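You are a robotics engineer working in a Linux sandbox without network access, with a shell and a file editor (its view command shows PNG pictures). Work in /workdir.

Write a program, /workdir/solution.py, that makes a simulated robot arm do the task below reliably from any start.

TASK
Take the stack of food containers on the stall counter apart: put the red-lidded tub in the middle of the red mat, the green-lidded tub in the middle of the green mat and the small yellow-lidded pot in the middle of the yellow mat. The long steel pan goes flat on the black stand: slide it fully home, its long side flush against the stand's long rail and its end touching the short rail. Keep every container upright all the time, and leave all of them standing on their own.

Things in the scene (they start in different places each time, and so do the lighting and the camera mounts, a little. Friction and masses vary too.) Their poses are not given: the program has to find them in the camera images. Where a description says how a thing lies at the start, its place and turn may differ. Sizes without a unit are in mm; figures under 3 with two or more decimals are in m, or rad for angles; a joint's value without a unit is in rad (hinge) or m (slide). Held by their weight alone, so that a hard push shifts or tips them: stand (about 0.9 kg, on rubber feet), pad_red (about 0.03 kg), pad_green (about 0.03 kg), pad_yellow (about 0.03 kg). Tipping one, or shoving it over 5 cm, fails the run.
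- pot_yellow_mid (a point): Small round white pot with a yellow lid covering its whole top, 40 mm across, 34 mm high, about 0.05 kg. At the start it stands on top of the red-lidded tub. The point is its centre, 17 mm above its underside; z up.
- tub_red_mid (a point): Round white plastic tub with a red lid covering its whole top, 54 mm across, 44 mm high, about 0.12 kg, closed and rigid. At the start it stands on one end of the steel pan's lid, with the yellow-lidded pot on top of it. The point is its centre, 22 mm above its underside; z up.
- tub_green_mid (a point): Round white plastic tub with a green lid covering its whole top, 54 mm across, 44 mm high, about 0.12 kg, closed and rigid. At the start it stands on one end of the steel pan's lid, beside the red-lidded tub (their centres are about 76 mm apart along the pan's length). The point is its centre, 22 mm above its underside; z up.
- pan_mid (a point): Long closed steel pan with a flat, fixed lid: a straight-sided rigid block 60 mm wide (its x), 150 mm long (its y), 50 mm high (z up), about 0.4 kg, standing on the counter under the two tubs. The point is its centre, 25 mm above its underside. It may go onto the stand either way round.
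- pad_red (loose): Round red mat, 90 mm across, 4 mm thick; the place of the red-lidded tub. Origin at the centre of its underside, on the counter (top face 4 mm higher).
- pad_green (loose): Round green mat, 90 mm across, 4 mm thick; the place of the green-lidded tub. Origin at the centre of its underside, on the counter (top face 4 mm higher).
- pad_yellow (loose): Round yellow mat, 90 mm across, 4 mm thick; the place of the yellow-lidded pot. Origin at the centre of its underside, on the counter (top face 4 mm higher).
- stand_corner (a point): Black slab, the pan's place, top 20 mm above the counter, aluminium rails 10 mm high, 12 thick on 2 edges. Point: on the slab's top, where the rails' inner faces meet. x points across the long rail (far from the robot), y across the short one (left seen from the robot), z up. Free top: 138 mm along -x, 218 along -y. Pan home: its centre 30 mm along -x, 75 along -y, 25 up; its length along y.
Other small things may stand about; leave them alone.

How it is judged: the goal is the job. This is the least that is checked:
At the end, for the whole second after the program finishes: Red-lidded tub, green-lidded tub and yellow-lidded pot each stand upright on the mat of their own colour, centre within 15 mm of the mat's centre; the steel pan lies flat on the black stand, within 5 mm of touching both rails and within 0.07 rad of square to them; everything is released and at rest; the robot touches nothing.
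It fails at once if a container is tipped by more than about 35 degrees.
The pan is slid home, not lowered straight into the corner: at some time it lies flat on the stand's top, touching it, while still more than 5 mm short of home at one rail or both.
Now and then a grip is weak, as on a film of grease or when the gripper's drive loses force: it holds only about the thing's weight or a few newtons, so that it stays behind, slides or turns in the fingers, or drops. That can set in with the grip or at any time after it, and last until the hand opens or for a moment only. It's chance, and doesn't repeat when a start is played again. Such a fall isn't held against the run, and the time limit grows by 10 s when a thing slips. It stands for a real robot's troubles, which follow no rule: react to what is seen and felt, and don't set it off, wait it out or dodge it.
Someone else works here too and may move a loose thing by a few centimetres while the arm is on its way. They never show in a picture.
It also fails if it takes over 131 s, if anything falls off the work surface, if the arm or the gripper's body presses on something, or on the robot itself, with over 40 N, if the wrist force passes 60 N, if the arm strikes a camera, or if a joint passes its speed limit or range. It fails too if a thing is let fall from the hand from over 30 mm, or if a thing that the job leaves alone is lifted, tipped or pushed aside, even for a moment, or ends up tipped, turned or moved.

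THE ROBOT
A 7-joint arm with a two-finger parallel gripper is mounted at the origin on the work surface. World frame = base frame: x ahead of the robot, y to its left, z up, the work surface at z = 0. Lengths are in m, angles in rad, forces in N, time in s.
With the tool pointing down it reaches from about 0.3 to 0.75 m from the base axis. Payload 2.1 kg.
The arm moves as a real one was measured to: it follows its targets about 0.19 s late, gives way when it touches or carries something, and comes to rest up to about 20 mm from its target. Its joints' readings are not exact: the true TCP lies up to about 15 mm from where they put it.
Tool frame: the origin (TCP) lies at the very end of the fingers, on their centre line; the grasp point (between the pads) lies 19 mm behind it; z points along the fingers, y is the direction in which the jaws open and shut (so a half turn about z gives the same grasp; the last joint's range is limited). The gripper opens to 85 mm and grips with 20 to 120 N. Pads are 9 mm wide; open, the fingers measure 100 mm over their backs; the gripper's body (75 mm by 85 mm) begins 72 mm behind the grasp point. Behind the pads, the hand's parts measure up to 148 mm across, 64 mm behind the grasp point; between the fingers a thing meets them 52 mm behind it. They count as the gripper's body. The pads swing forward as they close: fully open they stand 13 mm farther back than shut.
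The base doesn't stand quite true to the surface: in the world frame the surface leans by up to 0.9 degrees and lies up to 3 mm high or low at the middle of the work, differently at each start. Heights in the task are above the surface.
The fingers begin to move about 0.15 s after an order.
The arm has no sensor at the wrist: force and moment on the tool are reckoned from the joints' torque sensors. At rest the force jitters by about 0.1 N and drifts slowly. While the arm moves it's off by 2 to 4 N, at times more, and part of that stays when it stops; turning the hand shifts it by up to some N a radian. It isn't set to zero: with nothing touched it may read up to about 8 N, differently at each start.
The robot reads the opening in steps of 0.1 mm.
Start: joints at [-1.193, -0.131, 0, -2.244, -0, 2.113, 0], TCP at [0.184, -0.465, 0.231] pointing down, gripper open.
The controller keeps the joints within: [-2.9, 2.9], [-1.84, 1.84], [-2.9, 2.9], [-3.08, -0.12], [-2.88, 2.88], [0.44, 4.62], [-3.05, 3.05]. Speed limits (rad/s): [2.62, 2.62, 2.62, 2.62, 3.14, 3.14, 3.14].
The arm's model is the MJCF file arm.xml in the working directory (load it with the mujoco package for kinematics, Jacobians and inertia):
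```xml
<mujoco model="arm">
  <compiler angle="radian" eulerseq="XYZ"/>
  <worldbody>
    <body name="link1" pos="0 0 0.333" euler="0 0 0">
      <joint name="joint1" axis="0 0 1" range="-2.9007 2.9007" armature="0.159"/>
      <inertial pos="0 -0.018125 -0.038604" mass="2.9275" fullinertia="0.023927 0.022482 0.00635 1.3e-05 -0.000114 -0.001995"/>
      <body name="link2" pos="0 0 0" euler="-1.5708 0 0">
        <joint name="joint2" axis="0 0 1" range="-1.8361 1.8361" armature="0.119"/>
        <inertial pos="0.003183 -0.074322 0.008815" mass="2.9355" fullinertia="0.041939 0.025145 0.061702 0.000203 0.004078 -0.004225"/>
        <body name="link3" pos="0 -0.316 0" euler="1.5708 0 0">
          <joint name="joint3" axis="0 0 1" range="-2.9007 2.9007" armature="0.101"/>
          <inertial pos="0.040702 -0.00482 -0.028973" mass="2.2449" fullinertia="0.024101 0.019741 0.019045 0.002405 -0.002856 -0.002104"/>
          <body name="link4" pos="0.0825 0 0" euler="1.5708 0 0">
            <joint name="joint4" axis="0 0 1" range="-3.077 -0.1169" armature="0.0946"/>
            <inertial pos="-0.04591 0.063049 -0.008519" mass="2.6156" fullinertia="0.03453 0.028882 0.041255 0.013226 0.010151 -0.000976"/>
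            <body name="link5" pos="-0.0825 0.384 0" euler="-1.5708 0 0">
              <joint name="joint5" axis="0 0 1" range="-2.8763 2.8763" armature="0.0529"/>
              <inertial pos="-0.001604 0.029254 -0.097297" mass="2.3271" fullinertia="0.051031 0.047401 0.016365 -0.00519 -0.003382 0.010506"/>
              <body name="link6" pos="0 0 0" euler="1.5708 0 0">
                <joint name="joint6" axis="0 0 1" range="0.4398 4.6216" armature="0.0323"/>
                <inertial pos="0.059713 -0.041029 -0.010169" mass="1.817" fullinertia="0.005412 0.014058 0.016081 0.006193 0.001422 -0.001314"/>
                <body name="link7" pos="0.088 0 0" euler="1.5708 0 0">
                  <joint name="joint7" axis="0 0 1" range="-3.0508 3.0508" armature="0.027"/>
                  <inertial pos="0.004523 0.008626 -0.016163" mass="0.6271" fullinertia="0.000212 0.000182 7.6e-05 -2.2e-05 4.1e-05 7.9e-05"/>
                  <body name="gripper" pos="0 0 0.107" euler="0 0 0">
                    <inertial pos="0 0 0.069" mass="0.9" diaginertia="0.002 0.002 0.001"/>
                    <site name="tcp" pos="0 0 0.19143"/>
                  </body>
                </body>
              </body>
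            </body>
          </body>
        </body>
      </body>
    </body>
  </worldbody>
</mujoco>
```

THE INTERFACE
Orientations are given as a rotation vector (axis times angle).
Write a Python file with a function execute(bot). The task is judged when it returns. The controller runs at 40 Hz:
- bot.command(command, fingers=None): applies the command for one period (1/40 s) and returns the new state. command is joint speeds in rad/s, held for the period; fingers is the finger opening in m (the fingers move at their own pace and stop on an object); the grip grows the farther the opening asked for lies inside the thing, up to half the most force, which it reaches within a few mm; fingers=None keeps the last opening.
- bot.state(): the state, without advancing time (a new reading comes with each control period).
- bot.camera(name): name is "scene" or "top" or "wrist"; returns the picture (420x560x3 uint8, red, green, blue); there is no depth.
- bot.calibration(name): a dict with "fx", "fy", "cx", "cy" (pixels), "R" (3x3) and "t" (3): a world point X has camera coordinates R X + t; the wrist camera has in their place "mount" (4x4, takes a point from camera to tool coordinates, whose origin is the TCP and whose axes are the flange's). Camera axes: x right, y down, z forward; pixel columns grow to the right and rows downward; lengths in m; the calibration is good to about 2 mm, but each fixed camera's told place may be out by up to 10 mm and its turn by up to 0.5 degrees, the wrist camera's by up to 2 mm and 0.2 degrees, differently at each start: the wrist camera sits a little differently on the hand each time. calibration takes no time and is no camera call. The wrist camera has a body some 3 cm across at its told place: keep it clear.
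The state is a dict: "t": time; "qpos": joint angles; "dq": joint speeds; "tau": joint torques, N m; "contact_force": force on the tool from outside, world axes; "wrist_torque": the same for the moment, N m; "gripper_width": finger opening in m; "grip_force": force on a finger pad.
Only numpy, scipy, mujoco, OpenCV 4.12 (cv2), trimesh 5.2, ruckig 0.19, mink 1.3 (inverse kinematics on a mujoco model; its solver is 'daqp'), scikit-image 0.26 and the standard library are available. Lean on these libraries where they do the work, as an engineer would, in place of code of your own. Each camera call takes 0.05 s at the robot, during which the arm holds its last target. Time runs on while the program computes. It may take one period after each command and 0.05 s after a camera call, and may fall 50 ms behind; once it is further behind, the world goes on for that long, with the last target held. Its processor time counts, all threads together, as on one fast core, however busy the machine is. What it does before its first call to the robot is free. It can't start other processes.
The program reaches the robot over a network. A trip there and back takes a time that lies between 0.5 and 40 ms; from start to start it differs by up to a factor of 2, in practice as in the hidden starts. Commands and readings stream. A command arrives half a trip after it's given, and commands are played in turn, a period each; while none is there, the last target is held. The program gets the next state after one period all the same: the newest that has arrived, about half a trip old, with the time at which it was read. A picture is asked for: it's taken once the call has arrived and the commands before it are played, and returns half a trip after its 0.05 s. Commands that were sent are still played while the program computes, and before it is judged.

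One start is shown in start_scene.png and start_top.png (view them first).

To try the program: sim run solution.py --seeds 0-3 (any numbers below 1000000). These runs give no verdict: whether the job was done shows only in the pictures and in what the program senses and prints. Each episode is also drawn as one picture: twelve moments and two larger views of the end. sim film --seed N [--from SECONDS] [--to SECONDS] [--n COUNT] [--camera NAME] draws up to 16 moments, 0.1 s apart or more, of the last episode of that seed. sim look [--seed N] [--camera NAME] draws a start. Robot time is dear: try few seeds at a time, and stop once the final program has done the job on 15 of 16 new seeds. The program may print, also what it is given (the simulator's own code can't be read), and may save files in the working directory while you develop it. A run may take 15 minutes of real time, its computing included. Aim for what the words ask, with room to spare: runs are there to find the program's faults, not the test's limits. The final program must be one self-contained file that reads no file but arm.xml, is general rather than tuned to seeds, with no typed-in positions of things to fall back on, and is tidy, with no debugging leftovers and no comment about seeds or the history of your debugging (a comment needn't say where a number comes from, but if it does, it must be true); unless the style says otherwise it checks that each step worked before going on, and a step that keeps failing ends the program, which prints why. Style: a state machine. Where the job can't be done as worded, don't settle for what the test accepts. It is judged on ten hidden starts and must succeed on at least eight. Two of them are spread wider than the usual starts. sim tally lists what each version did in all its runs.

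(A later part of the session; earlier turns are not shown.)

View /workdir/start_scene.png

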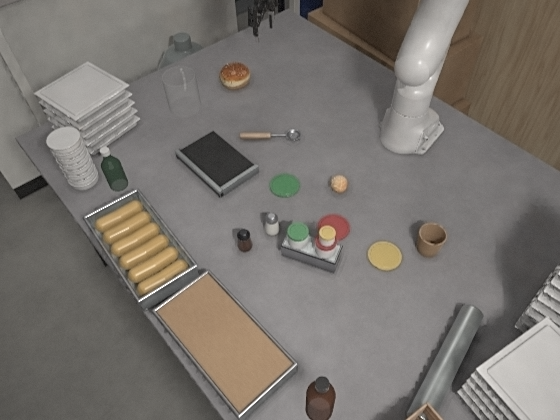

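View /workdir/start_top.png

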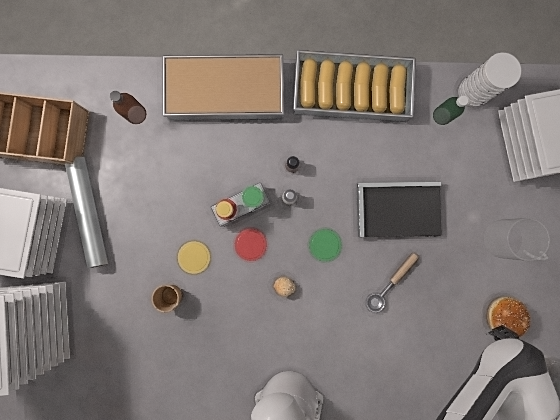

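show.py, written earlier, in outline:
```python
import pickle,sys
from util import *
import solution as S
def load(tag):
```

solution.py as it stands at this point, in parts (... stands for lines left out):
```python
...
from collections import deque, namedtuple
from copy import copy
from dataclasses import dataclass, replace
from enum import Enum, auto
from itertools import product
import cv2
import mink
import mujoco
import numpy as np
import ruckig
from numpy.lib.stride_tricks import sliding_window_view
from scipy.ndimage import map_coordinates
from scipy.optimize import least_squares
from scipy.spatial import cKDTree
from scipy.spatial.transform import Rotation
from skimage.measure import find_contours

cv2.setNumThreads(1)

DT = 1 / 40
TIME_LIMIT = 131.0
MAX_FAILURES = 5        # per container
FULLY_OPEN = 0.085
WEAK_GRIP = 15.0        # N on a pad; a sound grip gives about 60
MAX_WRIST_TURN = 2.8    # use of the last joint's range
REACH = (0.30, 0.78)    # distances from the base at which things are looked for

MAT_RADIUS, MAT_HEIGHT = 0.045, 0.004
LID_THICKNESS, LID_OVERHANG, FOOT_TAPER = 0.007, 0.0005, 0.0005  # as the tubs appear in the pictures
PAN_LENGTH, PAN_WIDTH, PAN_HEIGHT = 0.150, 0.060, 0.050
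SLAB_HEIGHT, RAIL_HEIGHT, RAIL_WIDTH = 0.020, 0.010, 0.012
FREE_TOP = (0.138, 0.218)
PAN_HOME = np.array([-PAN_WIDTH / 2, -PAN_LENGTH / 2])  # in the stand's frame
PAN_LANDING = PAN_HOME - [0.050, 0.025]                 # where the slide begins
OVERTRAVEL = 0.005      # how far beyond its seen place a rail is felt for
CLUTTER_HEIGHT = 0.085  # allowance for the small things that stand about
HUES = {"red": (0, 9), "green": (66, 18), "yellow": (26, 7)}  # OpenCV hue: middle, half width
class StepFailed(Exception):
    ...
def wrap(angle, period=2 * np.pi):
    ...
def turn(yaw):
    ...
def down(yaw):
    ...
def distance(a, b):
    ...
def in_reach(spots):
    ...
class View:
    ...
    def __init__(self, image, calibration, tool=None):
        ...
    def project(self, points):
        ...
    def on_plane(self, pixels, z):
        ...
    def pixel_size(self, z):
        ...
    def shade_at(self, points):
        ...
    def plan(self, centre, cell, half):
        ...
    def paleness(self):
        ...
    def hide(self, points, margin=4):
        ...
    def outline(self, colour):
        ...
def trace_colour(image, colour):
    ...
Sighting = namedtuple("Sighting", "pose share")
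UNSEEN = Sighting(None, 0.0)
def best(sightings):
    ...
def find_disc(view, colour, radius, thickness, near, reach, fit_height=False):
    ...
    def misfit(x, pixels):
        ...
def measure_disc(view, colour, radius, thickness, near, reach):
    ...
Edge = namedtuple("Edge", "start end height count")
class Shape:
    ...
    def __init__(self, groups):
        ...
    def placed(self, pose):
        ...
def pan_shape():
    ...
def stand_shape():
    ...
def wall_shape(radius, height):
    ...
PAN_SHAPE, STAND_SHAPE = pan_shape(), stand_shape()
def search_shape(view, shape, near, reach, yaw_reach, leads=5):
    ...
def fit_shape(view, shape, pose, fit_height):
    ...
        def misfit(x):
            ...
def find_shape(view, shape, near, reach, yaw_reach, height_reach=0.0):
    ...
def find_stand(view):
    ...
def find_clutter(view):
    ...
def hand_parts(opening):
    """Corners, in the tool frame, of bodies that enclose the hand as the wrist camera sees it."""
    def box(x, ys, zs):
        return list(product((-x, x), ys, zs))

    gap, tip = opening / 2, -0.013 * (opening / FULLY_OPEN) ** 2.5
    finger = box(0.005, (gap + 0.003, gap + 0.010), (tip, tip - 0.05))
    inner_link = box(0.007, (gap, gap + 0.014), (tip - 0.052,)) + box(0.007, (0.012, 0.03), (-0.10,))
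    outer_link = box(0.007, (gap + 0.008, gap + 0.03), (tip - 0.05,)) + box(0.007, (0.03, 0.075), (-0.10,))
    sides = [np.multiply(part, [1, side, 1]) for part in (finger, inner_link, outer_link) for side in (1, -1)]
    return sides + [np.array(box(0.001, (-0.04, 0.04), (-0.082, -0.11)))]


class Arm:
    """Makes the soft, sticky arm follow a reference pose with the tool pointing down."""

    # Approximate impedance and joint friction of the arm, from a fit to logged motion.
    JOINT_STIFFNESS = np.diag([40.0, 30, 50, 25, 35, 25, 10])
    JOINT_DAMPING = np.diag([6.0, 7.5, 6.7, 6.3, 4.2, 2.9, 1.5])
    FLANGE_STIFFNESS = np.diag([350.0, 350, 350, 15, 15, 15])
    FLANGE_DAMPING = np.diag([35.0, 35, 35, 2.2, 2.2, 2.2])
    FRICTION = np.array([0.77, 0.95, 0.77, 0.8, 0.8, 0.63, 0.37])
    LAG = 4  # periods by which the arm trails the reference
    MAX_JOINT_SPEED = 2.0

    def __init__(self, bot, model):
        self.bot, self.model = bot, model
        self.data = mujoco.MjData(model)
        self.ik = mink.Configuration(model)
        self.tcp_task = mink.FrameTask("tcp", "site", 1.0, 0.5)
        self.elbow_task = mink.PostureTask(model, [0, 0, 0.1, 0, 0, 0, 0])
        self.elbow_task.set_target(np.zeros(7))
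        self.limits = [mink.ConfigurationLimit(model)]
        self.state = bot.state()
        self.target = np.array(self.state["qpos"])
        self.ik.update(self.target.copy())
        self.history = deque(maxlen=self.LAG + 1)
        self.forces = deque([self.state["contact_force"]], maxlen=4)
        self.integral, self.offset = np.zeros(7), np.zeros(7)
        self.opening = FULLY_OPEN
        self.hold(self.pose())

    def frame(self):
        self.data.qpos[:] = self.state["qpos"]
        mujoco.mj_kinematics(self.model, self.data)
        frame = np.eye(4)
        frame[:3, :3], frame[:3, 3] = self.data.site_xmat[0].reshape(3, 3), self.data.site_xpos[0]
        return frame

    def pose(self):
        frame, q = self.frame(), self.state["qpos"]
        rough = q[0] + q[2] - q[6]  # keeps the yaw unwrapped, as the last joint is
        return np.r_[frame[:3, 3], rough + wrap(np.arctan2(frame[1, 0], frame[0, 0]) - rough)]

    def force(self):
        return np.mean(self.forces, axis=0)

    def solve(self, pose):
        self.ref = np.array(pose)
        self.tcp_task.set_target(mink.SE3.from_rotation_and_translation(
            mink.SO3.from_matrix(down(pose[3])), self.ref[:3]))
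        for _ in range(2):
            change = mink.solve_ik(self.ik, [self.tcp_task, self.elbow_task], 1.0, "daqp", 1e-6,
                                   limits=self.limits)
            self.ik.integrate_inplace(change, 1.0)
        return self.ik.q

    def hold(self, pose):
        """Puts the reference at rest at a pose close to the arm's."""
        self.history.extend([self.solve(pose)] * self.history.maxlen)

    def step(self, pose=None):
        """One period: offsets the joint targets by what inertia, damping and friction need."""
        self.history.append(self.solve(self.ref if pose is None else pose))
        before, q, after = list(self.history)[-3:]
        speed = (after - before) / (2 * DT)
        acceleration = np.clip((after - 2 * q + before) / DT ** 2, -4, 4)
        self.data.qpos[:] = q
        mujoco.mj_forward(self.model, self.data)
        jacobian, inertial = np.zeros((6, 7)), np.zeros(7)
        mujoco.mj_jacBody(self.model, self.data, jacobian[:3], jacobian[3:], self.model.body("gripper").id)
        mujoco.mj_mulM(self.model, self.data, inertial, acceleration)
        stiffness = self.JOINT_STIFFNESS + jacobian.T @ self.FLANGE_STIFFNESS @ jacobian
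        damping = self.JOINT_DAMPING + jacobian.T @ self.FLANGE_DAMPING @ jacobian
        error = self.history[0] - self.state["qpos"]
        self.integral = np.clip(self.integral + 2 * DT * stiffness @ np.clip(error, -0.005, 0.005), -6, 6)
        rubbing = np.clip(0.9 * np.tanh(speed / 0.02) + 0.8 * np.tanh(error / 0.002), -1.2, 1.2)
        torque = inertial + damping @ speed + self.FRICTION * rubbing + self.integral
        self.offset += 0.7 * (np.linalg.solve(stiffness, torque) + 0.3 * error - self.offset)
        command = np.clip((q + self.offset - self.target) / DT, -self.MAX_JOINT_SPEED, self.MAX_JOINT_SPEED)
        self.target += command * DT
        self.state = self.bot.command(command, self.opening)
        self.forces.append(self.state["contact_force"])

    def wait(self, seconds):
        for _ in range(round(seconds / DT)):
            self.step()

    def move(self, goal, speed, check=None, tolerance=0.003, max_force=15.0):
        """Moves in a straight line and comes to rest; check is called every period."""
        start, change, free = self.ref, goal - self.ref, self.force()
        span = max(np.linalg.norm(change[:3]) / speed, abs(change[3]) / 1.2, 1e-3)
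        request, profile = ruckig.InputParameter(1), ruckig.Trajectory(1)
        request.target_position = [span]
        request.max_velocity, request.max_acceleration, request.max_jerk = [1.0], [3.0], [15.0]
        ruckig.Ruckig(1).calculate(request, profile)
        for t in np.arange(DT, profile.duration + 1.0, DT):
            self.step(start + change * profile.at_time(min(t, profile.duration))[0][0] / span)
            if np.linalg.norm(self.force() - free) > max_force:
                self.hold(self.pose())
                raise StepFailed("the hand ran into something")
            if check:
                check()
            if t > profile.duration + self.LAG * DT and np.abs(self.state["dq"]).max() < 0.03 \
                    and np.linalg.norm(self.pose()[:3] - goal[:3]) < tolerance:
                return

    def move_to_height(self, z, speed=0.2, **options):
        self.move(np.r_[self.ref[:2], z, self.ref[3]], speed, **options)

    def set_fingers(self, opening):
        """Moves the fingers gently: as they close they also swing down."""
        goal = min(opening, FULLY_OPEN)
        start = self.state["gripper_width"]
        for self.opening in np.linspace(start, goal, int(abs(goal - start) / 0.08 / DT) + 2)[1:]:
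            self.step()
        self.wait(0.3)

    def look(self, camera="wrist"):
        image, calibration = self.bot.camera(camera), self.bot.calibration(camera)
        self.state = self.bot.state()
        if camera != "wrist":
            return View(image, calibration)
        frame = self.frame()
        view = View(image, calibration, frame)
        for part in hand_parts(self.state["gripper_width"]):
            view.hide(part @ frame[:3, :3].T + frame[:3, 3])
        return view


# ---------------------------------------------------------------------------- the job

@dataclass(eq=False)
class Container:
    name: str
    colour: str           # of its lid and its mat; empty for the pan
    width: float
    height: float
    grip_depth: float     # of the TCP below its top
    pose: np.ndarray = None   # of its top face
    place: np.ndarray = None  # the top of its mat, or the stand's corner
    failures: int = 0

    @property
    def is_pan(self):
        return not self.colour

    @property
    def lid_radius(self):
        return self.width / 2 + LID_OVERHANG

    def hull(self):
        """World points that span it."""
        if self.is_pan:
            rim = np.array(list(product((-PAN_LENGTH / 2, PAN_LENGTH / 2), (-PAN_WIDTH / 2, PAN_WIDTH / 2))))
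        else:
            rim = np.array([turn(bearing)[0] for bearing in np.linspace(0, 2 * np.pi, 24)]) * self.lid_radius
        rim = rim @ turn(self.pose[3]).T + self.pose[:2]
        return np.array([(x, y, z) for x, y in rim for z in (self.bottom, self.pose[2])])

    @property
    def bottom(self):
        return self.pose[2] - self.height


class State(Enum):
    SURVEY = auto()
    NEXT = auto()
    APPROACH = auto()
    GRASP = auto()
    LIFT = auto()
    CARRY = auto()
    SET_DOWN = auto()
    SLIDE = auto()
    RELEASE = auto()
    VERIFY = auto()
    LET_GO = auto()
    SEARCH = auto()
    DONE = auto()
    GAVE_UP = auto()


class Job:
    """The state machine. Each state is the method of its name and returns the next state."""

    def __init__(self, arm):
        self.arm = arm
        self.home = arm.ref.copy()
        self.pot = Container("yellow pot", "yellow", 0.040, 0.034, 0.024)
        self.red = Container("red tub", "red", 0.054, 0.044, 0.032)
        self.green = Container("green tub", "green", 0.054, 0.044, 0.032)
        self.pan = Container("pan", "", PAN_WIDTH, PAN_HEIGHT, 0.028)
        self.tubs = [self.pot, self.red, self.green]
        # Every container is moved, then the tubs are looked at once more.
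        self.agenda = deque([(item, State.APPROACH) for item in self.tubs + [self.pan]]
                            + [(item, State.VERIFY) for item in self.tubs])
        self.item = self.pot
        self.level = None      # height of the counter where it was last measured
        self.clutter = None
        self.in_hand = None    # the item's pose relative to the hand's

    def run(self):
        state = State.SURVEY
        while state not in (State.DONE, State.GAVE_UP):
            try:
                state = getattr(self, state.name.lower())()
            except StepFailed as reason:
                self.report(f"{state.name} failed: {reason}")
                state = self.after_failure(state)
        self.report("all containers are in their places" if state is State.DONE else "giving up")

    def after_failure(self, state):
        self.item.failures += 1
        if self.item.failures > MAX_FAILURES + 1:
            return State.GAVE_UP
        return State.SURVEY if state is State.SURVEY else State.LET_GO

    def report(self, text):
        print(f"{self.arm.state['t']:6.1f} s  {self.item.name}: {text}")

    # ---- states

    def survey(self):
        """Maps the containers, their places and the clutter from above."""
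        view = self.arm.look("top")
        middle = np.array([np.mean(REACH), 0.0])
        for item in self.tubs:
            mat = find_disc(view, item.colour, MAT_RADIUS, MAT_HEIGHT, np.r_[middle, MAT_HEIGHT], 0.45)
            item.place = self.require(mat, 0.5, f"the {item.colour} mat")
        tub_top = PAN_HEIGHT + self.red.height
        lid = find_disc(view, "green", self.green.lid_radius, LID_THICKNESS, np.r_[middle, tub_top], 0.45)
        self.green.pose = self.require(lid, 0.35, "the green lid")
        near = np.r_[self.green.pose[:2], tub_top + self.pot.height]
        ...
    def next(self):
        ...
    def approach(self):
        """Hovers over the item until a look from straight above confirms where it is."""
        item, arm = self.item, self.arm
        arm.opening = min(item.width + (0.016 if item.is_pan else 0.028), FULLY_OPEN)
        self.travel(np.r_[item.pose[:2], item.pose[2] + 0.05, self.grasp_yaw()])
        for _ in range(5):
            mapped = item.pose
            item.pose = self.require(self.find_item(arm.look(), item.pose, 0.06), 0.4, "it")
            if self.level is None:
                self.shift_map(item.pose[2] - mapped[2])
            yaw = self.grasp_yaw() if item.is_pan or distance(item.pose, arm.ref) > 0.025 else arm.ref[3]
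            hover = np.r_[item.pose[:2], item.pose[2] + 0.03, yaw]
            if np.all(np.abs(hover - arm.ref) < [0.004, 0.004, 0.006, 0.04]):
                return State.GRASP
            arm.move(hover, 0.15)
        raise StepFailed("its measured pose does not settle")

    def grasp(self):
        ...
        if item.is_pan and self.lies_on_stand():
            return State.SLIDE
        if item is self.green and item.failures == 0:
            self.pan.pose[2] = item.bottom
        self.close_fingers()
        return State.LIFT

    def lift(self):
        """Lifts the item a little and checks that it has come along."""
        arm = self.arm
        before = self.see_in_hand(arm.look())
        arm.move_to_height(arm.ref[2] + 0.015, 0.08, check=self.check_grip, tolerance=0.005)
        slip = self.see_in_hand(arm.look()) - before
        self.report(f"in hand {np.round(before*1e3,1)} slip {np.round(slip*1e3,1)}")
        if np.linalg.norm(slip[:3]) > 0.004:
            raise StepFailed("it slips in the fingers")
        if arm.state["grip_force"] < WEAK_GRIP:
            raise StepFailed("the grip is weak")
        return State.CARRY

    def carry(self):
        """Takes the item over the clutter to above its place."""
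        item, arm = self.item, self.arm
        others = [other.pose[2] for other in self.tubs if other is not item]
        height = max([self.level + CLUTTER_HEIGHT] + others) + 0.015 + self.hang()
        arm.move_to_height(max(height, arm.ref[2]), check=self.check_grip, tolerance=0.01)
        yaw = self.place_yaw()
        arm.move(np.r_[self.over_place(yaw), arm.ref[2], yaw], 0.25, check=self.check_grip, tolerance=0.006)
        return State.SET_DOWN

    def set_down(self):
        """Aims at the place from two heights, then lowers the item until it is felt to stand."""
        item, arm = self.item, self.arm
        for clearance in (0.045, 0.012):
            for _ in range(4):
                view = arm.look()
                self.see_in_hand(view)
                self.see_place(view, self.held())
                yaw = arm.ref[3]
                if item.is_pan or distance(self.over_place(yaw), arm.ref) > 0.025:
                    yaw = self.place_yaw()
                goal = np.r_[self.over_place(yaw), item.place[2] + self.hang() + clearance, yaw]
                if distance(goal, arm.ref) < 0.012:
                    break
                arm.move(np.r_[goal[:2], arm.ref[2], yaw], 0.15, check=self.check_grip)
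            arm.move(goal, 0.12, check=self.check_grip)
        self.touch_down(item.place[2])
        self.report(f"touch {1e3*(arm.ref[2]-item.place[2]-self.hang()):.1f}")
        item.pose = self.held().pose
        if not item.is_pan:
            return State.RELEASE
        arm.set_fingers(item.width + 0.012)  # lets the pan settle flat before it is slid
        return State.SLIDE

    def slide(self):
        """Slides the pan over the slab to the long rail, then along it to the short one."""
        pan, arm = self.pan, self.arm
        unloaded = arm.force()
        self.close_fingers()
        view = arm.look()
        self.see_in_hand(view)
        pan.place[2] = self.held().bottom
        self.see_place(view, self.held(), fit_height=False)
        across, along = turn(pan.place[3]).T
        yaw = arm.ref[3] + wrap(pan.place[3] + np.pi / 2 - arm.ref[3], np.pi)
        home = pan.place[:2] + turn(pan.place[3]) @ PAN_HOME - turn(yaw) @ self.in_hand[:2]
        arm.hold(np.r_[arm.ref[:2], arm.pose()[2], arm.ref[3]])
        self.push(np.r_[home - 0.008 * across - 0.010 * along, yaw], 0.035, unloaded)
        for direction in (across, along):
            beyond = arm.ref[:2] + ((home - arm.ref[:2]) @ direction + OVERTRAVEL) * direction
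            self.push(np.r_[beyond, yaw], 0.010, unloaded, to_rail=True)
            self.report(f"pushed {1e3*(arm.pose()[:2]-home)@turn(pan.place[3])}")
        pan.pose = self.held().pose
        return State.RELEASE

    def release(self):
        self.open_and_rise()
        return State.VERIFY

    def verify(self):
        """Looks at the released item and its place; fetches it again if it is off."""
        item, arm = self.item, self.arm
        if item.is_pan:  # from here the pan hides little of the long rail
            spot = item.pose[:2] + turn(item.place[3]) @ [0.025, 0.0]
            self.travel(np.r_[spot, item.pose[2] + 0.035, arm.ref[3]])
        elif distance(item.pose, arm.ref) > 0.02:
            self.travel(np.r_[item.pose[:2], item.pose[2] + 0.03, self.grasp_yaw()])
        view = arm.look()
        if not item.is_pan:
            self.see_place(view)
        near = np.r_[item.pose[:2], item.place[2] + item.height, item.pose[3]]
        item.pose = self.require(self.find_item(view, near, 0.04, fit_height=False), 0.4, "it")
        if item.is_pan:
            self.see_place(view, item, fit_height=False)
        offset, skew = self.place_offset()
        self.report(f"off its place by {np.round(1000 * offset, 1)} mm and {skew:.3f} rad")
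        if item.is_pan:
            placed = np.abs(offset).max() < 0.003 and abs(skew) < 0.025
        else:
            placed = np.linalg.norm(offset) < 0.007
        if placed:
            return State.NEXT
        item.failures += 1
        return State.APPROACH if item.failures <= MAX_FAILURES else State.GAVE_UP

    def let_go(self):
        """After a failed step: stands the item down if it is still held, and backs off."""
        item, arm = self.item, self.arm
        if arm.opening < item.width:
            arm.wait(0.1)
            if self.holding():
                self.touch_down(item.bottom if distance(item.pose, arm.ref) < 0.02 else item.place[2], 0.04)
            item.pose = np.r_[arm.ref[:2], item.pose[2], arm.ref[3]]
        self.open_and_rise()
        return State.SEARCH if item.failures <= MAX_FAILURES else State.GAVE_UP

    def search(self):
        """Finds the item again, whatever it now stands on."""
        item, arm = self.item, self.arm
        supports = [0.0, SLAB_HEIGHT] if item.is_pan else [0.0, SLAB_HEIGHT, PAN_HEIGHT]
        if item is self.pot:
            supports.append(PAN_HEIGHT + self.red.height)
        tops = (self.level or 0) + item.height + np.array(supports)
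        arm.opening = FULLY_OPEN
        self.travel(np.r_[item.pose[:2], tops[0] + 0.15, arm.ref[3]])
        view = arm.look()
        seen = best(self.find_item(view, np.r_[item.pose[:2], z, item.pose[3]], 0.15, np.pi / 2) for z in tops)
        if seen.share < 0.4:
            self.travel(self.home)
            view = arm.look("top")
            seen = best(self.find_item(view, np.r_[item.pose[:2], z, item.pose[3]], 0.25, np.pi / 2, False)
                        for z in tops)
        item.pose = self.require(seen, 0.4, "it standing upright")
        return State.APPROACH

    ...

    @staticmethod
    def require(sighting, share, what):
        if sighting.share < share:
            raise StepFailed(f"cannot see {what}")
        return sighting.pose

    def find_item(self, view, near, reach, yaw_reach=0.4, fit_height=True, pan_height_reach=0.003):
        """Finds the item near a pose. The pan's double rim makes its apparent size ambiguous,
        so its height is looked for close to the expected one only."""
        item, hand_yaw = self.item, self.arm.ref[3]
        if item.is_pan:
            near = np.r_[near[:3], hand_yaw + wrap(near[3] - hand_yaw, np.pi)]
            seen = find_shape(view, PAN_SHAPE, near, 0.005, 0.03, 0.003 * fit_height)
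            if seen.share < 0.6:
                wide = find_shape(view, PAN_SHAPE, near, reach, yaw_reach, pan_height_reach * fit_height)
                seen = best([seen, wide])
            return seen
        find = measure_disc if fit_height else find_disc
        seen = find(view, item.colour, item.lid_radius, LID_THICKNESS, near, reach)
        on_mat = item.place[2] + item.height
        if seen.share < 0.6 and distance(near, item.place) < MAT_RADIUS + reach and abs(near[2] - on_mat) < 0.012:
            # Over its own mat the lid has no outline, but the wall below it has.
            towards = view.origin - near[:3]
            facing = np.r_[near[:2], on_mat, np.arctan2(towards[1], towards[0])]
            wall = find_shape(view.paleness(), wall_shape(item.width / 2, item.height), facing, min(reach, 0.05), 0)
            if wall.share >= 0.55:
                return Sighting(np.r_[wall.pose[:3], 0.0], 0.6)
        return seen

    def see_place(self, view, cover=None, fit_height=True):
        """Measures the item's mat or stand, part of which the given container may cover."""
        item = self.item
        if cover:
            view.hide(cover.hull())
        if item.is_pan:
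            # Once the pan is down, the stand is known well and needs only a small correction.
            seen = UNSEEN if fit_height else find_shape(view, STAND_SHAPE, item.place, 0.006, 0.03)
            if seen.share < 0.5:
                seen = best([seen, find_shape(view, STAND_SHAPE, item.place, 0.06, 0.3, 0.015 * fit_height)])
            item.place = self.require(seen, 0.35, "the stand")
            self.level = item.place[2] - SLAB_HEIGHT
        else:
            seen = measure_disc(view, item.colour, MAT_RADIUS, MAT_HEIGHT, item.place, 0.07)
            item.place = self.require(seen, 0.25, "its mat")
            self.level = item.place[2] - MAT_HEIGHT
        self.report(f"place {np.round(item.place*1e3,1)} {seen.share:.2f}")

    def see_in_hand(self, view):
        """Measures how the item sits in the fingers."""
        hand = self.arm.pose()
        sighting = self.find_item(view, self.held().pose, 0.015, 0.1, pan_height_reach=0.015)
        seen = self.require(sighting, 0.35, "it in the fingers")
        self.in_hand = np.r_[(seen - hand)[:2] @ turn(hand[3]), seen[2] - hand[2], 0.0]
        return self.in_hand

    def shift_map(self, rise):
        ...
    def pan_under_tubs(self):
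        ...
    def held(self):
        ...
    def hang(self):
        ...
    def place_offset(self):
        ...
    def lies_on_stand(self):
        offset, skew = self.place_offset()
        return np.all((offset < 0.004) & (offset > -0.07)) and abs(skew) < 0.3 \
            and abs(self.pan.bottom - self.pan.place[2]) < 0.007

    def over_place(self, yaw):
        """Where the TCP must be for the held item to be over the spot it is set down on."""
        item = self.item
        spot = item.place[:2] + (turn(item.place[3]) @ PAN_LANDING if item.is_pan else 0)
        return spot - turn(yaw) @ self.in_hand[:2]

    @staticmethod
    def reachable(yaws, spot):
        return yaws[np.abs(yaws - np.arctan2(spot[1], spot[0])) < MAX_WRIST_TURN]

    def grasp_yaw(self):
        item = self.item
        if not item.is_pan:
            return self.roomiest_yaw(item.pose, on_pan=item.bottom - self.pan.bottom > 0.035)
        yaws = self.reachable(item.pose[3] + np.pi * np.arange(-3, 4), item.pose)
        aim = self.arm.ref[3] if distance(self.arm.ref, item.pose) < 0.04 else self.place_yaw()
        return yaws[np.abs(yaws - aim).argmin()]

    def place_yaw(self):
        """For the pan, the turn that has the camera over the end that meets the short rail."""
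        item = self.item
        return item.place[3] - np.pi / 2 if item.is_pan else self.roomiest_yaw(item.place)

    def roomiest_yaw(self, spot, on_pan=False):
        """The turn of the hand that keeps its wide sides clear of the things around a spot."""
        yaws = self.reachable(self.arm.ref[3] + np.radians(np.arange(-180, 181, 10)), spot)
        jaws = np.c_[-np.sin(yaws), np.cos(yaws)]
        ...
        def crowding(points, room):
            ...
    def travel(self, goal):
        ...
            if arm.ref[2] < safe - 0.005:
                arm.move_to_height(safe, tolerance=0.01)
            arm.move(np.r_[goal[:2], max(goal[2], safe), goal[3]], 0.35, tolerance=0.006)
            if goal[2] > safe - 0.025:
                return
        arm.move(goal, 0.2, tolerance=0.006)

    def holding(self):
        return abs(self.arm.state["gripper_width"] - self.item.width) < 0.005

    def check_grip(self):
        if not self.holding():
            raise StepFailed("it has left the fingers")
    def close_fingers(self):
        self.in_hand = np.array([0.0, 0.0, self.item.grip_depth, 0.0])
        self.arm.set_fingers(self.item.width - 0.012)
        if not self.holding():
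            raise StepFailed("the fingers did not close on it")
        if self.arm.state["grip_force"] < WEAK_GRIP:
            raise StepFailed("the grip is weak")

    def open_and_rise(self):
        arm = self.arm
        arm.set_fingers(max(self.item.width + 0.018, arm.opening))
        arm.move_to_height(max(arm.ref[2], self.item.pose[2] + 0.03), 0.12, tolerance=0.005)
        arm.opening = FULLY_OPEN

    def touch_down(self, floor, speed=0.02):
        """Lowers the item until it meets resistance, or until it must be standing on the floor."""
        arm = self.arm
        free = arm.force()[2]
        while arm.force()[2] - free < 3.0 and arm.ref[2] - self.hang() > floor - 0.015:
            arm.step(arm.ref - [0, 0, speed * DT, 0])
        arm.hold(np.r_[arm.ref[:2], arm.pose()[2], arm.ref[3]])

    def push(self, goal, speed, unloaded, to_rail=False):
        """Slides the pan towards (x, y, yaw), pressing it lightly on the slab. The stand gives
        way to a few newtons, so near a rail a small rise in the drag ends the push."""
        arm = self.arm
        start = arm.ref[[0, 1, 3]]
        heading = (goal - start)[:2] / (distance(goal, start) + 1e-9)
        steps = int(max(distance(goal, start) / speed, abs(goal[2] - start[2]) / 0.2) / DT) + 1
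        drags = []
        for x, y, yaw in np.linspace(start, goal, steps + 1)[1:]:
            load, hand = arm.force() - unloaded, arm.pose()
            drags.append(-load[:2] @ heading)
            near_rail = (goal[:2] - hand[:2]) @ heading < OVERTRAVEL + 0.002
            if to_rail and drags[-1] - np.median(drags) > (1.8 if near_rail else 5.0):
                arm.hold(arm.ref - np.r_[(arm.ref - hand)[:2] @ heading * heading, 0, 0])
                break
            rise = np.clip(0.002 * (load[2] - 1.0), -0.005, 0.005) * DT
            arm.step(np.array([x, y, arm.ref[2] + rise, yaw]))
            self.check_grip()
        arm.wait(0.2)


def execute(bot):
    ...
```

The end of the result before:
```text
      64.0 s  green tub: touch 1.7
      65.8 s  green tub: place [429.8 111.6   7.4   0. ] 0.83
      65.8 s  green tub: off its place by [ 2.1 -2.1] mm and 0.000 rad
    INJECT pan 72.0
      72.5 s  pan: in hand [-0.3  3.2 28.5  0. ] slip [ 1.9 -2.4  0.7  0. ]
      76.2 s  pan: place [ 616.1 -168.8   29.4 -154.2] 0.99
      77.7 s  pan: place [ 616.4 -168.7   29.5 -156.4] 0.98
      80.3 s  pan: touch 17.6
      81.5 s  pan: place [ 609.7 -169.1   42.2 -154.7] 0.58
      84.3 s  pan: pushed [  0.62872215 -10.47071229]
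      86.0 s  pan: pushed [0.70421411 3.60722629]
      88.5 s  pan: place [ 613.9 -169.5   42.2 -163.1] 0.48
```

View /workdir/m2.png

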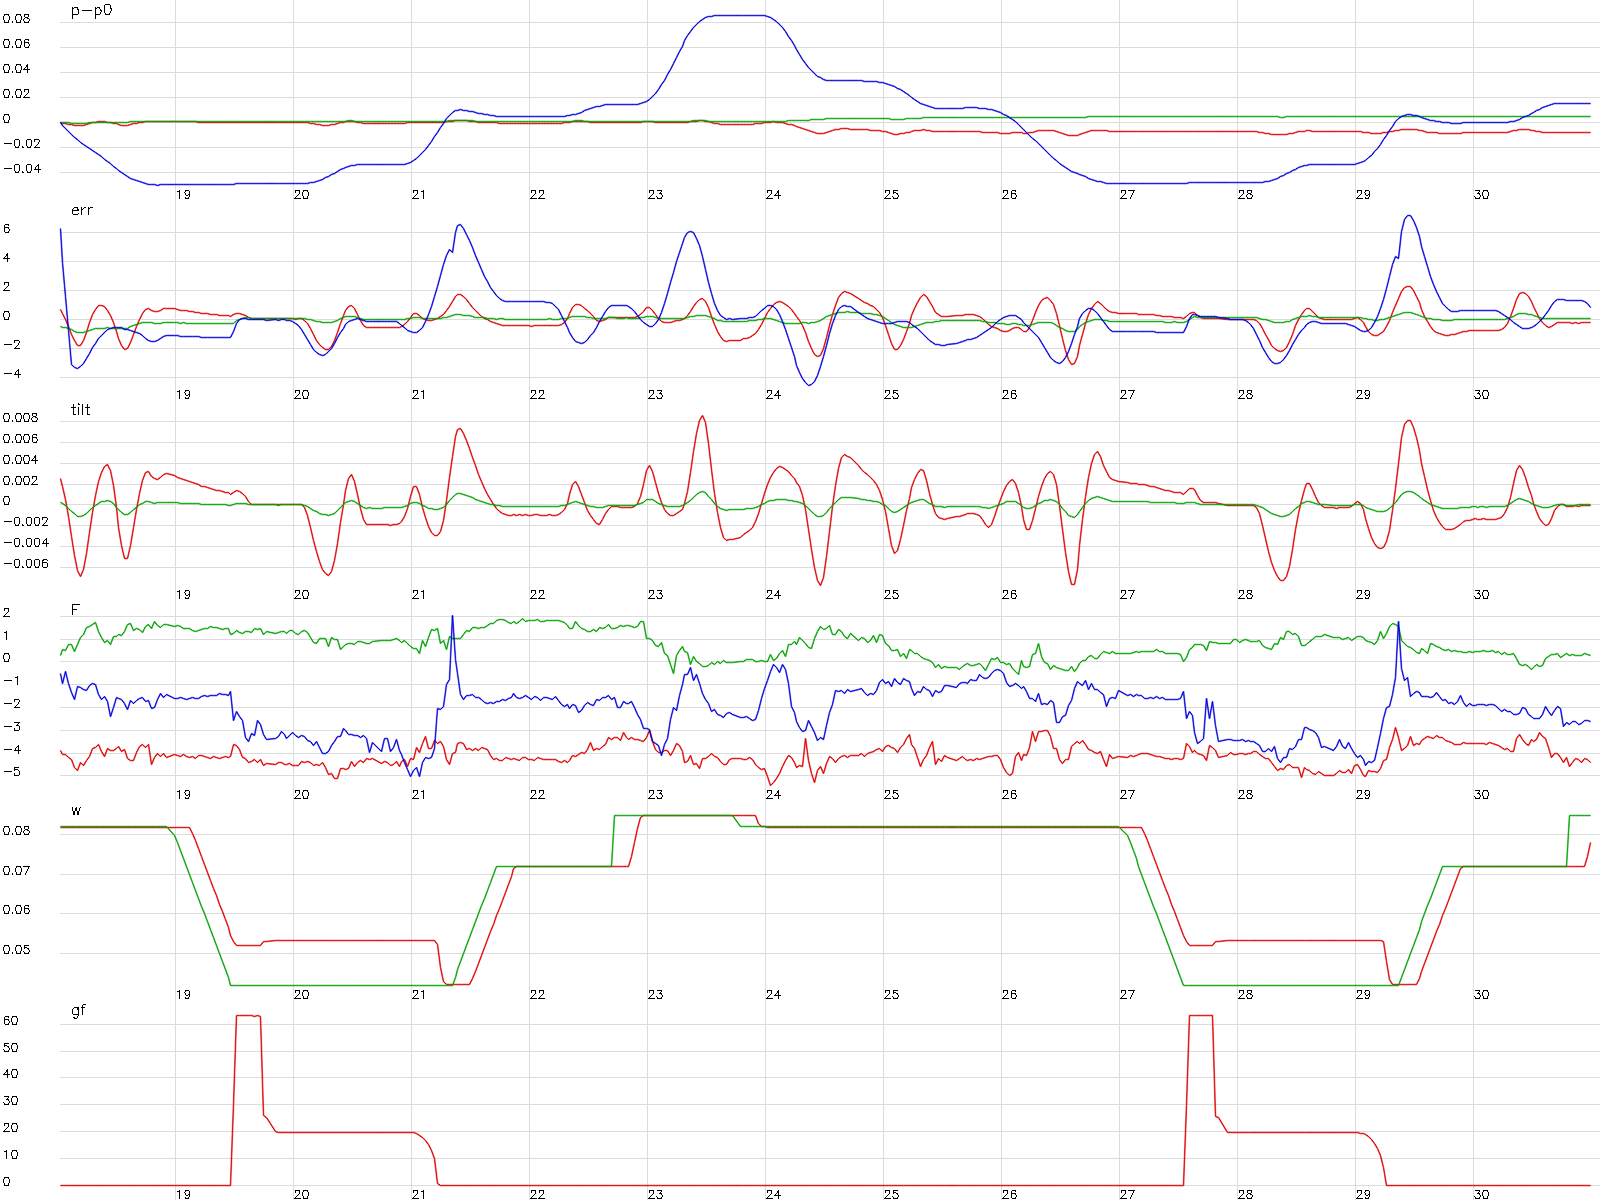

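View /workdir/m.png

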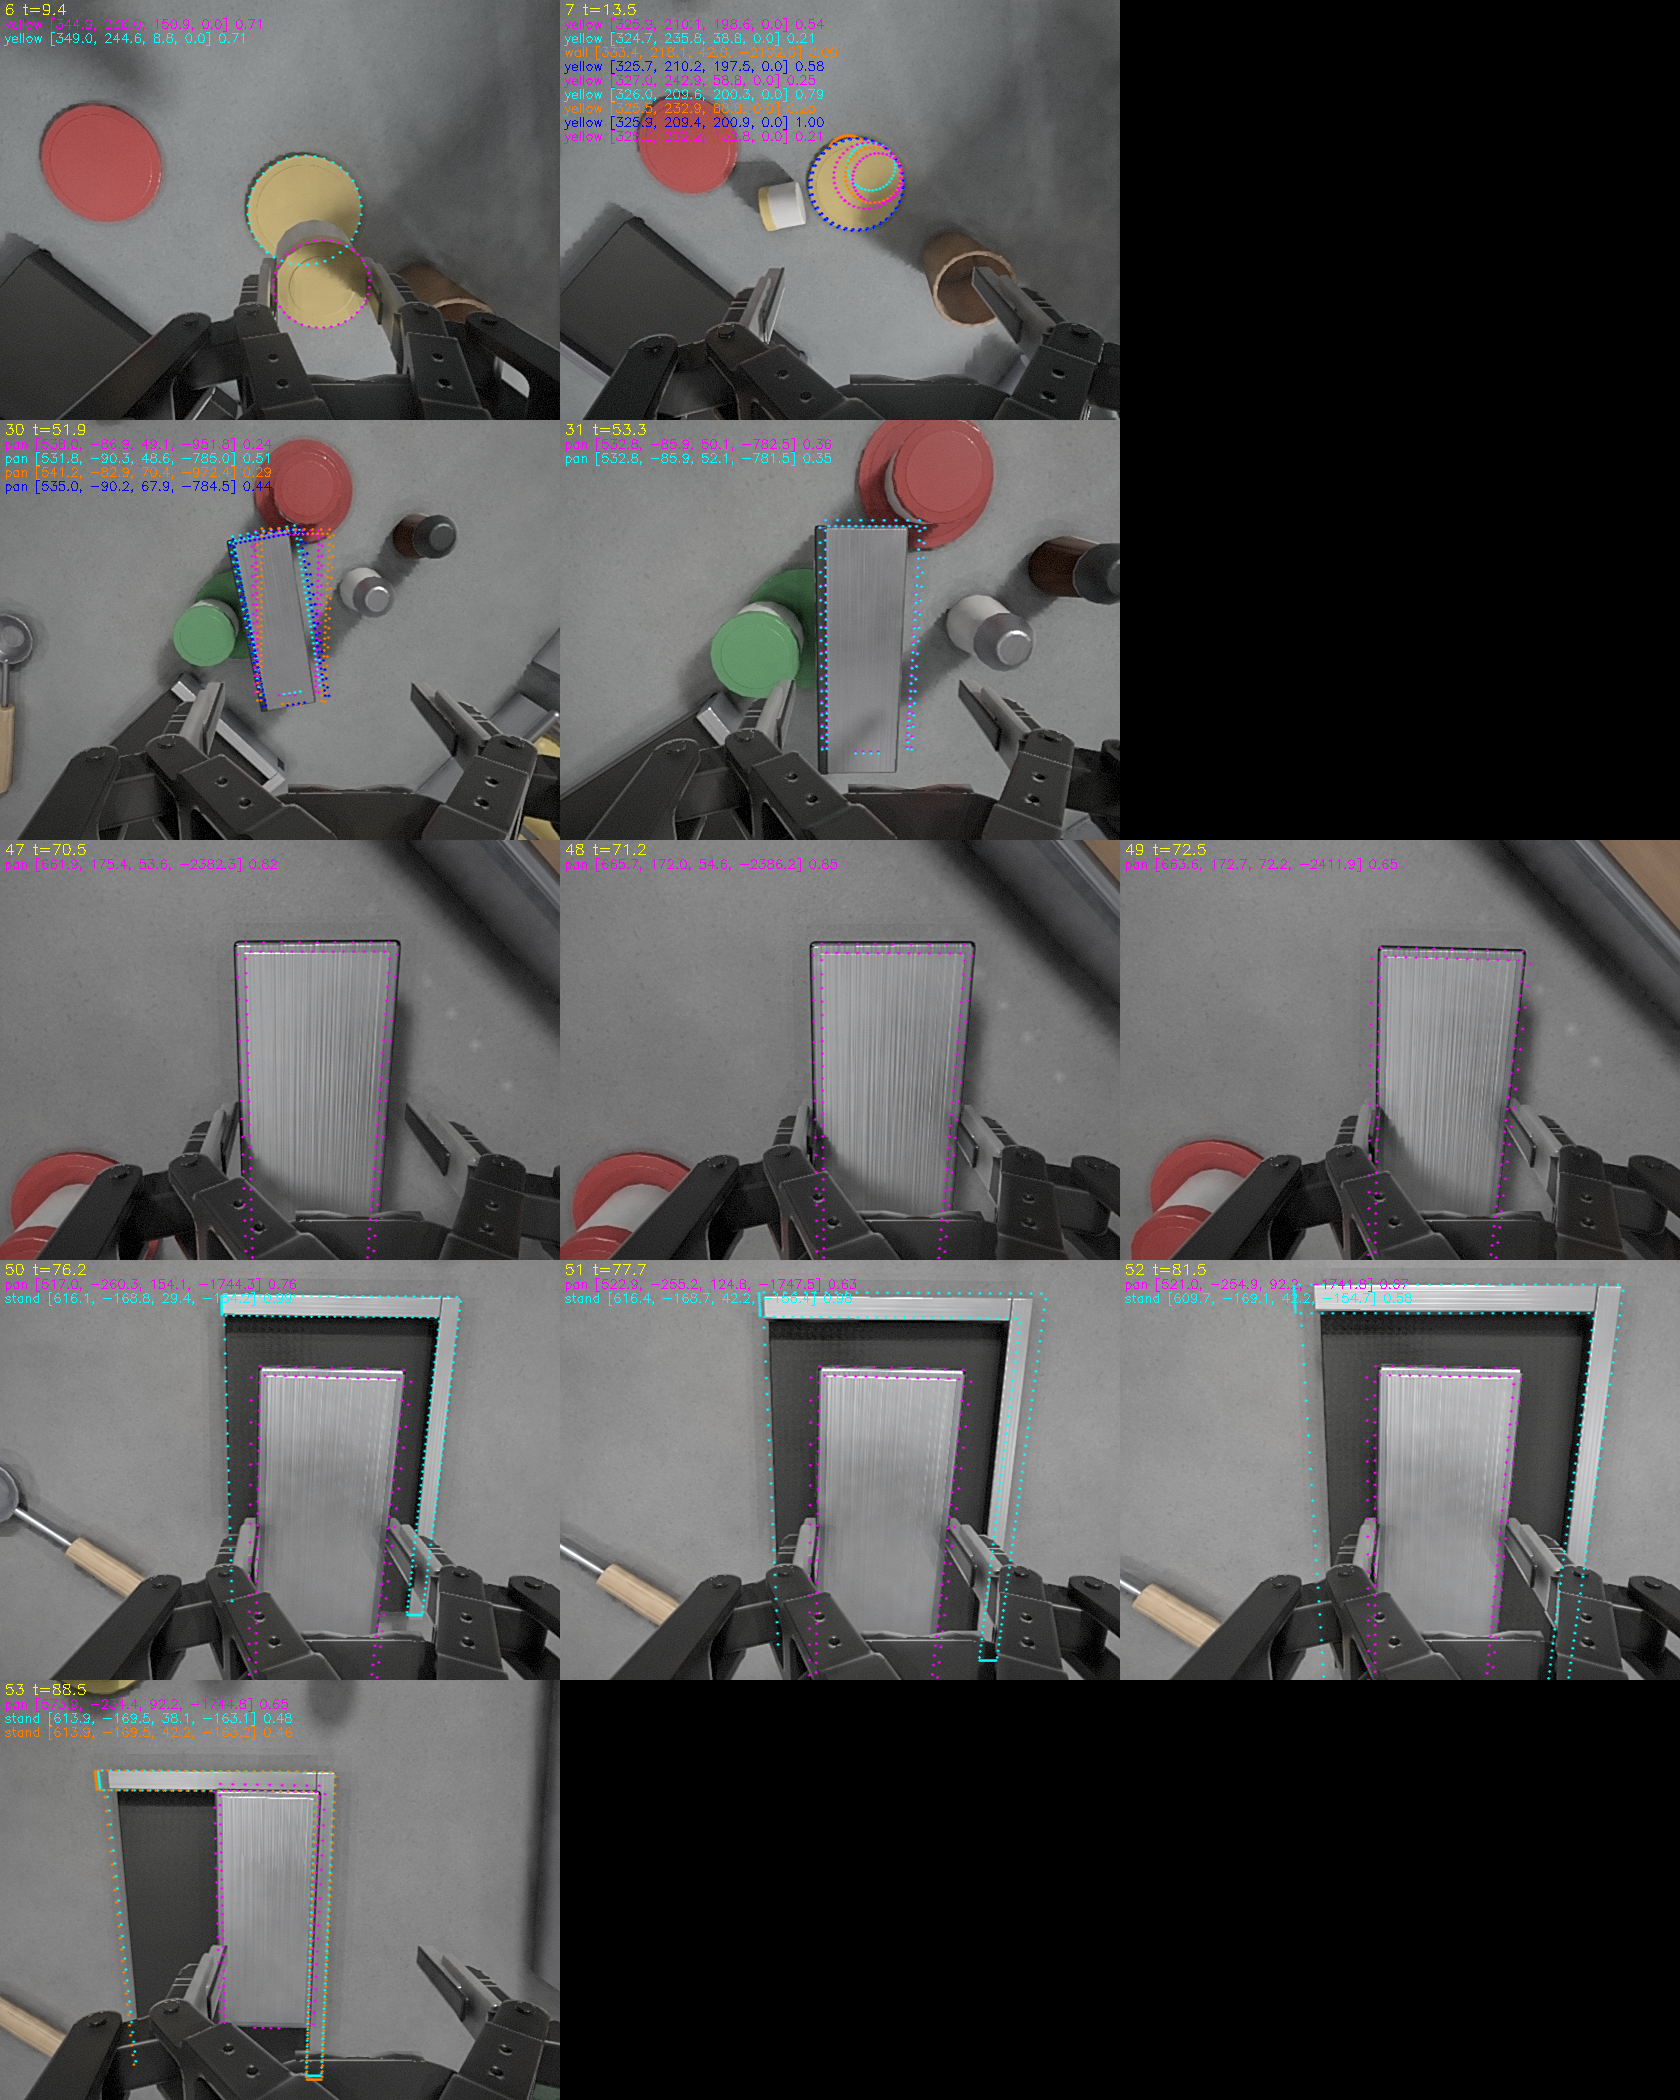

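```bash
cd /workdir; python - <<'E'
s=open('solution.py').read()
def rep(a,b):
    global s
    assert s.count(a)==1,a
    s=s.replace(a,b)
def block(a,b,new):
    global s
    i=s.index(a);j=s.index(b,i);s=s[:i]+new+s[j:]
rep("WEAK_GRIP = 15.0        # N on a pad; a sound grip gives about 60","WEAK_GRIP = 53.0        # N on a pad; a sound grip gives 60 or more")
rep('''                raise StepFailed("the hand ran into something")
''','''                raise StepFailed("the hand ran into something")
            free += 0.05 * (self.force() - free)  # the reading drifts as the arm moves
''')
block("    def run(self):","    # ---- states",'''    def run(self):
        state = State.SURVEY
        while state not in (State.DONE, State.GAVE_UP):
            try:
                state = getattr(self, state.name.lower())()
            except StepFailed as reason:
                self.count_failure(f"{state.name} failed: {reason}")
                state = self.after_failure(state)
        if state is State.DONE:
            print("Done: every container stands in its place.")
        else:
            print(f"Gave up on the {self.item.name} after {self.item.failures} failures. {self.last_failure}.")

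    def after_failure(self, state):
        if state not in (State.SURVEY, State.LET_GO):
            return State.LET_GO
        return state if self.item.failures < MAX_FAILURES else State.GAVE_UP

    def count_failure(self, reason):
        self.item.failures += 1
        self.last_failure = reason
        self.report(reason)

    def report(self, text):
        print(f"{self.arm.state['t']:5.1f} s  {self.item.name}: {text}")

''')
rep("MAX_FAILURES = 5 ","MAX_FAILURES = 6 ")
rep("relative to the hand's\n","relative to the hand's\n        self.last_failure = \"\"\n")
rep('''        self.travel(np.r_[item.pose[:2], item.pose[2] + 0.05, self.grasp_yaw()])
''','''        self.travel(np.r_[item.pose[:2], item.pose[2] + (0.04 if self.level is None else 0.03), self.grasp_yaw()])
''')
block("    def lift(self):","    def release(self):",'''    def lift(self):
        """Lifts the item a little and checks that it has come along in a sound grip."""
        arm = self.arm
        before = self.see_in_hand(arm.look())
        self.move_held(arm.ref + [0, 0, 0.015, 0], 0.1)
        if np.linalg.norm(self.see_in_hand(arm.look()) - before) > 0.004:
            raise StepFailed("it slips in the fingers")
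        self.check_grip_force()
        return State.CARRY

    def carry(self):
        """Takes the item over the clutter to above its place."""
        item, arm = self.item, self.arm
        others = [other.pose[2] for other in self.tubs if other is not item]
        height = max([self.level + CLUTTER_HEIGHT] + others) + 0.015 + self.hang()
        if height > arm.ref[2] + 0.003:
            self.move_held(np.r_[arm.ref[:2], height, arm.ref[3]], 0.08)
        self.check_grip_force()  # the last moment at which it can simply be put back
        yaw = self.place_yaw()
        self.move_held(np.r_[self.over_place(yaw), arm.ref[2], yaw], 0.25)
        return State.SET_DOWN

    def set_down(self):
        """Aims from high up and again from close by, then lowers the item until it stands."""
        item, arm = self.item, self.arm
        for close_by in (False, True):
            for _ in range(4):
                view = arm.look()
                self.see_in_hand(view)
                self.see_place(view, self.held(), fit_height=not close_by)
                yaw = arm.ref[3]
                if item.is_pan or not close_by and distance(self.over_place(yaw), arm.ref) > 0.03:
                    yaw = self.place_yaw()
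                spot = self.over_place(yaw)
                if distance(spot, arm.ref) < (0.004 if close_by else 0.02):
                    break
                self.move_held(np.r_[spot, arm.ref[2], yaw], 0.15)
            else:
                raise StepFailed("its place does not keep still")
            if not close_by:
                self.move_held(np.r_[spot, item.place[2] + self.hang() + 0.015, yaw], 0.1, tolerance=0.002)
        self.touch_down(item.place[2])
        item.pose = self.held().pose
        item.pose[2] = item.place[2] + item.height
        if not item.is_pan:
            return State.RELEASE
        arm.set_fingers(item.width + 0.012)  # lets the pan settle flat before it is slid
        return State.SLIDE

    def slide(self):
        """Slides the pan over the slab to the long rail, then along it to the short one."""
        pan, arm = self.pan, self.arm
        if abs(arm.pose()[2] + pan.grip_depth - pan.pose[2]) > 0.005:
            arm.move_to_height(pan.pose[2] - pan.grip_depth, 0.05, max_force=7.0)
        unloaded = arm.force()
        self.close_fingers()
        view = arm.look()
        self.see_in_hand(view)
        self.see_place(view, self.held(), fit_height=False)
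        across, along = turn(pan.place[3]).T
        yaw = arm.ref[3] + wrap(pan.place[3] + np.pi / 2 - arm.ref[3], np.pi)
        home = pan.place[:2] + turn(pan.place[3]) @ PAN_HOME - turn(yaw) @ self.in_hand[:2]
        arm.hold(np.r_[arm.ref[:2], arm.pose()[2], arm.ref[3]])
        self.push(np.r_[home - 0.008 * across - 0.010 * along, yaw], 0.035, unloaded)
        for direction in (across, along):
            beyond = arm.ref[:2] + ((home - arm.ref[:2]) @ direction + OVERTRAVEL) * direction
            self.push(np.r_[beyond, yaw], 0.010, unloaded, to_rail=True)
        pan.pose = self.held().pose
        return State.RELEASE

''')
block("        offset, skew = self.place_offset()\n        self.report","    def search(self)",'''        offset, skew = self.place_offset()
        where = "({:.1f}, {:.1f}) mm from its place".format(*1000 * offset)
        if item.is_pan:
            where += f", {skew:.3f} rad from square"
            placed = np.all((offset > -0.003) & (offset < 0.004)) and abs(skew) < 0.025
        else:
            placed = np.linalg.norm(offset) < 0.007
        if placed:
            self.report(f"stands {where}")
            return State.NEXT
        self.count_failure(f"VERIFY failed: it is {where}")
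        return State.APPROACH if item.failures < MAX_FAILURES else State.GAVE_UP

    def let_go(self):
        """After a failed step: stands the item down if it is still held, and backs off."""
        item, arm = self.item, self.arm
        then = State.SEARCH
        if arm.opening < item.width:
            arm.wait(0.1)
            if self.holding():
                at_start = distance(item.pose, arm.ref) < 0.02
                floor = item.bottom if at_start else item.place[2]
                if arm.ref[2] - self.hang() > floor + 0.04:
                    arm.move_to_height(floor + self.hang() + 0.03, 0.05, max_force=5.0)
                self.touch_down(floor)
                item.pose[2] = floor + item.height
                then = State.APPROACH
            item.pose = np.r_[arm.ref[:2], item.pose[2], arm.ref[3]]
        self.open_and_rise()
        return then if item.failures < MAX_FAILURES else State.GAVE_UP

''')
block("    def find_item(self","        find = measure_disc",'''    def find_item(self, view, near, reach, yaw_reach=0.4, fit_height=True, may_have_sunk=False):
        """Finds the item near a pose. The pan's double rim makes its apparent size ambiguous,
        so a height other than the expected one is believed only if it fits clearly better."""
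        item, hand_yaw = self.item, self.arm.ref[3]
        if item.is_pan:
            near = np.r_[near[:3], hand_yaw + wrap(near[3] - hand_yaw, np.pi)]
            seen = find_shape(view, PAN_SHAPE, near, 0.005, 0.03, 0.003 * fit_height)
            if seen.share >= (0.85 if may_have_sunk else 0.6):
                return seen
            if may_have_sunk:
                wide = find_shape(view, PAN_SHAPE, near - [0, 0, 0.009, 0], reach, yaw_reach, 0.015)
            else:
                wide = find_shape(view, PAN_SHAPE, near, reach, yaw_reach, 0.003 * fit_height)
            return wide if wide.share > seen.share + 0.1 else seen
''')
rep("0.015, 0.1, pan_height_reach=0.015)","0.015, 0.1, may_have_sunk=True)")
rep('''        self.report(f"place {np.round(item.place*1e3,1)} {seen.share:.2f}")\n''',"")
rep('''            seen = measure_disc(view, item.colour, MAT_RADIUS, MAT_HEIGHT, item.place, 0.07)
''','''            find = measure_disc if fit_height else find_disc
            seen = find(view, item.colour, MAT_RADIUS, MAT_HEIGHT, item.place, 0.07)
''')
rep("# Once the pan is down, the stand is known well and needs only a small correction.","# After the look from high up the stand usually needs only a small correction.")
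block("    def holding(self):","    def open_and_rise",'''    def move_held(self, goal, speed, tolerance=0.005):
        """Moves with the item in hand; more gently if the grip has gone weak."""
        if self.arm.state["grip_force"] < WEAK_GRIP:
            speed /= 2
        self.arm.move(goal, speed, check=self.check_holding, tolerance=tolerance)

    def holding(self):
        return abs(self.arm.state["gripper_width"] - self.item.width) < 0.005

    def check_holding(self):
        if not self.holding():
            raise StepFailed("it is not in the fingers")

    def check_grip_force(self):
        if self.arm.state["grip_force"] < WEAK_GRIP:
            raise StepFailed("the grip is weak")

    def close_fingers(self):
        self.in_hand = np.array([0.0, 0.0, self.item.grip_depth, 0.0])
        self.arm.set_fingers(self.item.width - 0.012)
        self.check_holding()
        self.check_grip_force()

''')
rep("            self.check_grip()\n","            self.check_holding()\n")
rep("def touch_down(self, floor, speed=0.02):","def touch_down(self, floor):")
rep("[0, 0, speed * DT, 0]","[0, 0, 0.02 * DT, 0]")
open('solution.py','w').write(s)
E
cat > an18.py <<'E'
from show import *
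np.set_printoptions(precision=1,suppress=True)
class A: pass
for tag in sys.argv[1:]:
    log,pics,fits,cal,views=load(tag);a=A();a.ref=np.zeros(4);j=S.Job(a);j.item=j.pan;o=[];prev=-9
    for i,v in enumerate(views):
        if .055<pics[i][2]['gripper_width']<.061 and any(f[0]==i and isinstance(f[2][0],str) and f[2][0]=='pan' for f in fits):
            T=fk(pics[i][2]['qpos']);a.ref=np.r_[T[:3,3],np.arctan2(T[1,0],T[0,0])];a.pose=lambda:a.ref
            if i>prev+1: j.in_hand=np.array([0,0,.028,0])
            prev=i;o.append(j.see_in_hand(v)[:3]*1e3)
    print(tag,*o)
E
OMP_NUM_THREADS=1 python an18.py 23263 55536 29331 17714 59344 82199 65253 30754 51683 45392 50873 49739 49574
```

```text
23263 [-0.3  3.2 28.5] [ 1.9  3.3 12.2] [ 1.4  3.5 12.9] [ 1.4  3.4 13. ] [ 1.   3.6 11.2] [-1.6  3.7 16.5]
55536 [-1.   1.8 28. ] [-0.8  1.8 28.2] [ 1.8 -0.6 26.7] [ 2.2  2.3 17. ] [-1.8  2.1 17.7] [ 2.1  1.9 17.7] [ 2.   2.  17.4] [ 1.5  1.7 13.8]
29331 [-0.8  1.3 28. ] [-0.7  1.  21.4]
17714 [-1.6  2.  25.5] [-1.5  2.1 25.5] [-1.3  2.  25. ] [-1.3  2.  25. ] [-1.9  2.  21.4]
59344 [-0.8  1.8 25.2] [-0.6  1.8 25.5] [-1.4  1.7 24.4] [-1.4  1.7 24.4] [-0.7  1.5 22. ]
82199 [-1.1  2.7 24.9] [-1.   2.7 25.1] [-1.1  2.8 25.2] [-1.1  2.8 24.8] [-1.   2.7 25.1] [-1.   2.5 20.7] [-1.7  2.6 24.4] [-1.5  2.6 24.5]
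65253 [ 0.8  0.8 27.5] [ 0.9  0.7 27.6] [ 0.4  0.7 26.5] [ 0.3  0.6 26.5] [-0.6  0.6 21.3]
30754 [ 0.8  2.5 26.2] [ 0.9  2.5 26.4] [ 0.4  2.6 25. ] [ 0.4  2.5 25.2] [ 0.4  2.5 25.1] [ 0.9  2.3 22.8]
51683 [-0.5  2.3 25.9] [-0.4  2.3 26. ] [-1.   2.3 25.9] [-0.9  2.2 25.8] [-0.9  2.  21.8]
45392 [-5.   1.7 32.8] [-5.1  2.  32.5] [-5.   1.5 28.4] [-4.9  2.1 34.2] [-4.9  2.1 34.1] [-5.   1.9 34.1] [-5.   2.  34.1] [-5.5  2.2 34.5]
50873 [-4.7  2.1 30.8] [-4.7  2.2 30.7] [-9.2  2.2 30.6] [-4.7  2.2 30.7] [-4.8  2.1 30.9] [-5.1  2.1 27.9]
49739 [-4.2  0.8 30.8] [-4.3  1.  30.6] [-4.4  0.9 31.2] [-4.3  0.7 31.3] [-4.2  0.6 26.8]
49574 [-0.2  1.3 30.4] [-0.3  1.4 30.2] [-0.8  1.3 30.4] [-0.8  1.3 30.6] [-0.7 -1.  26.9]
```

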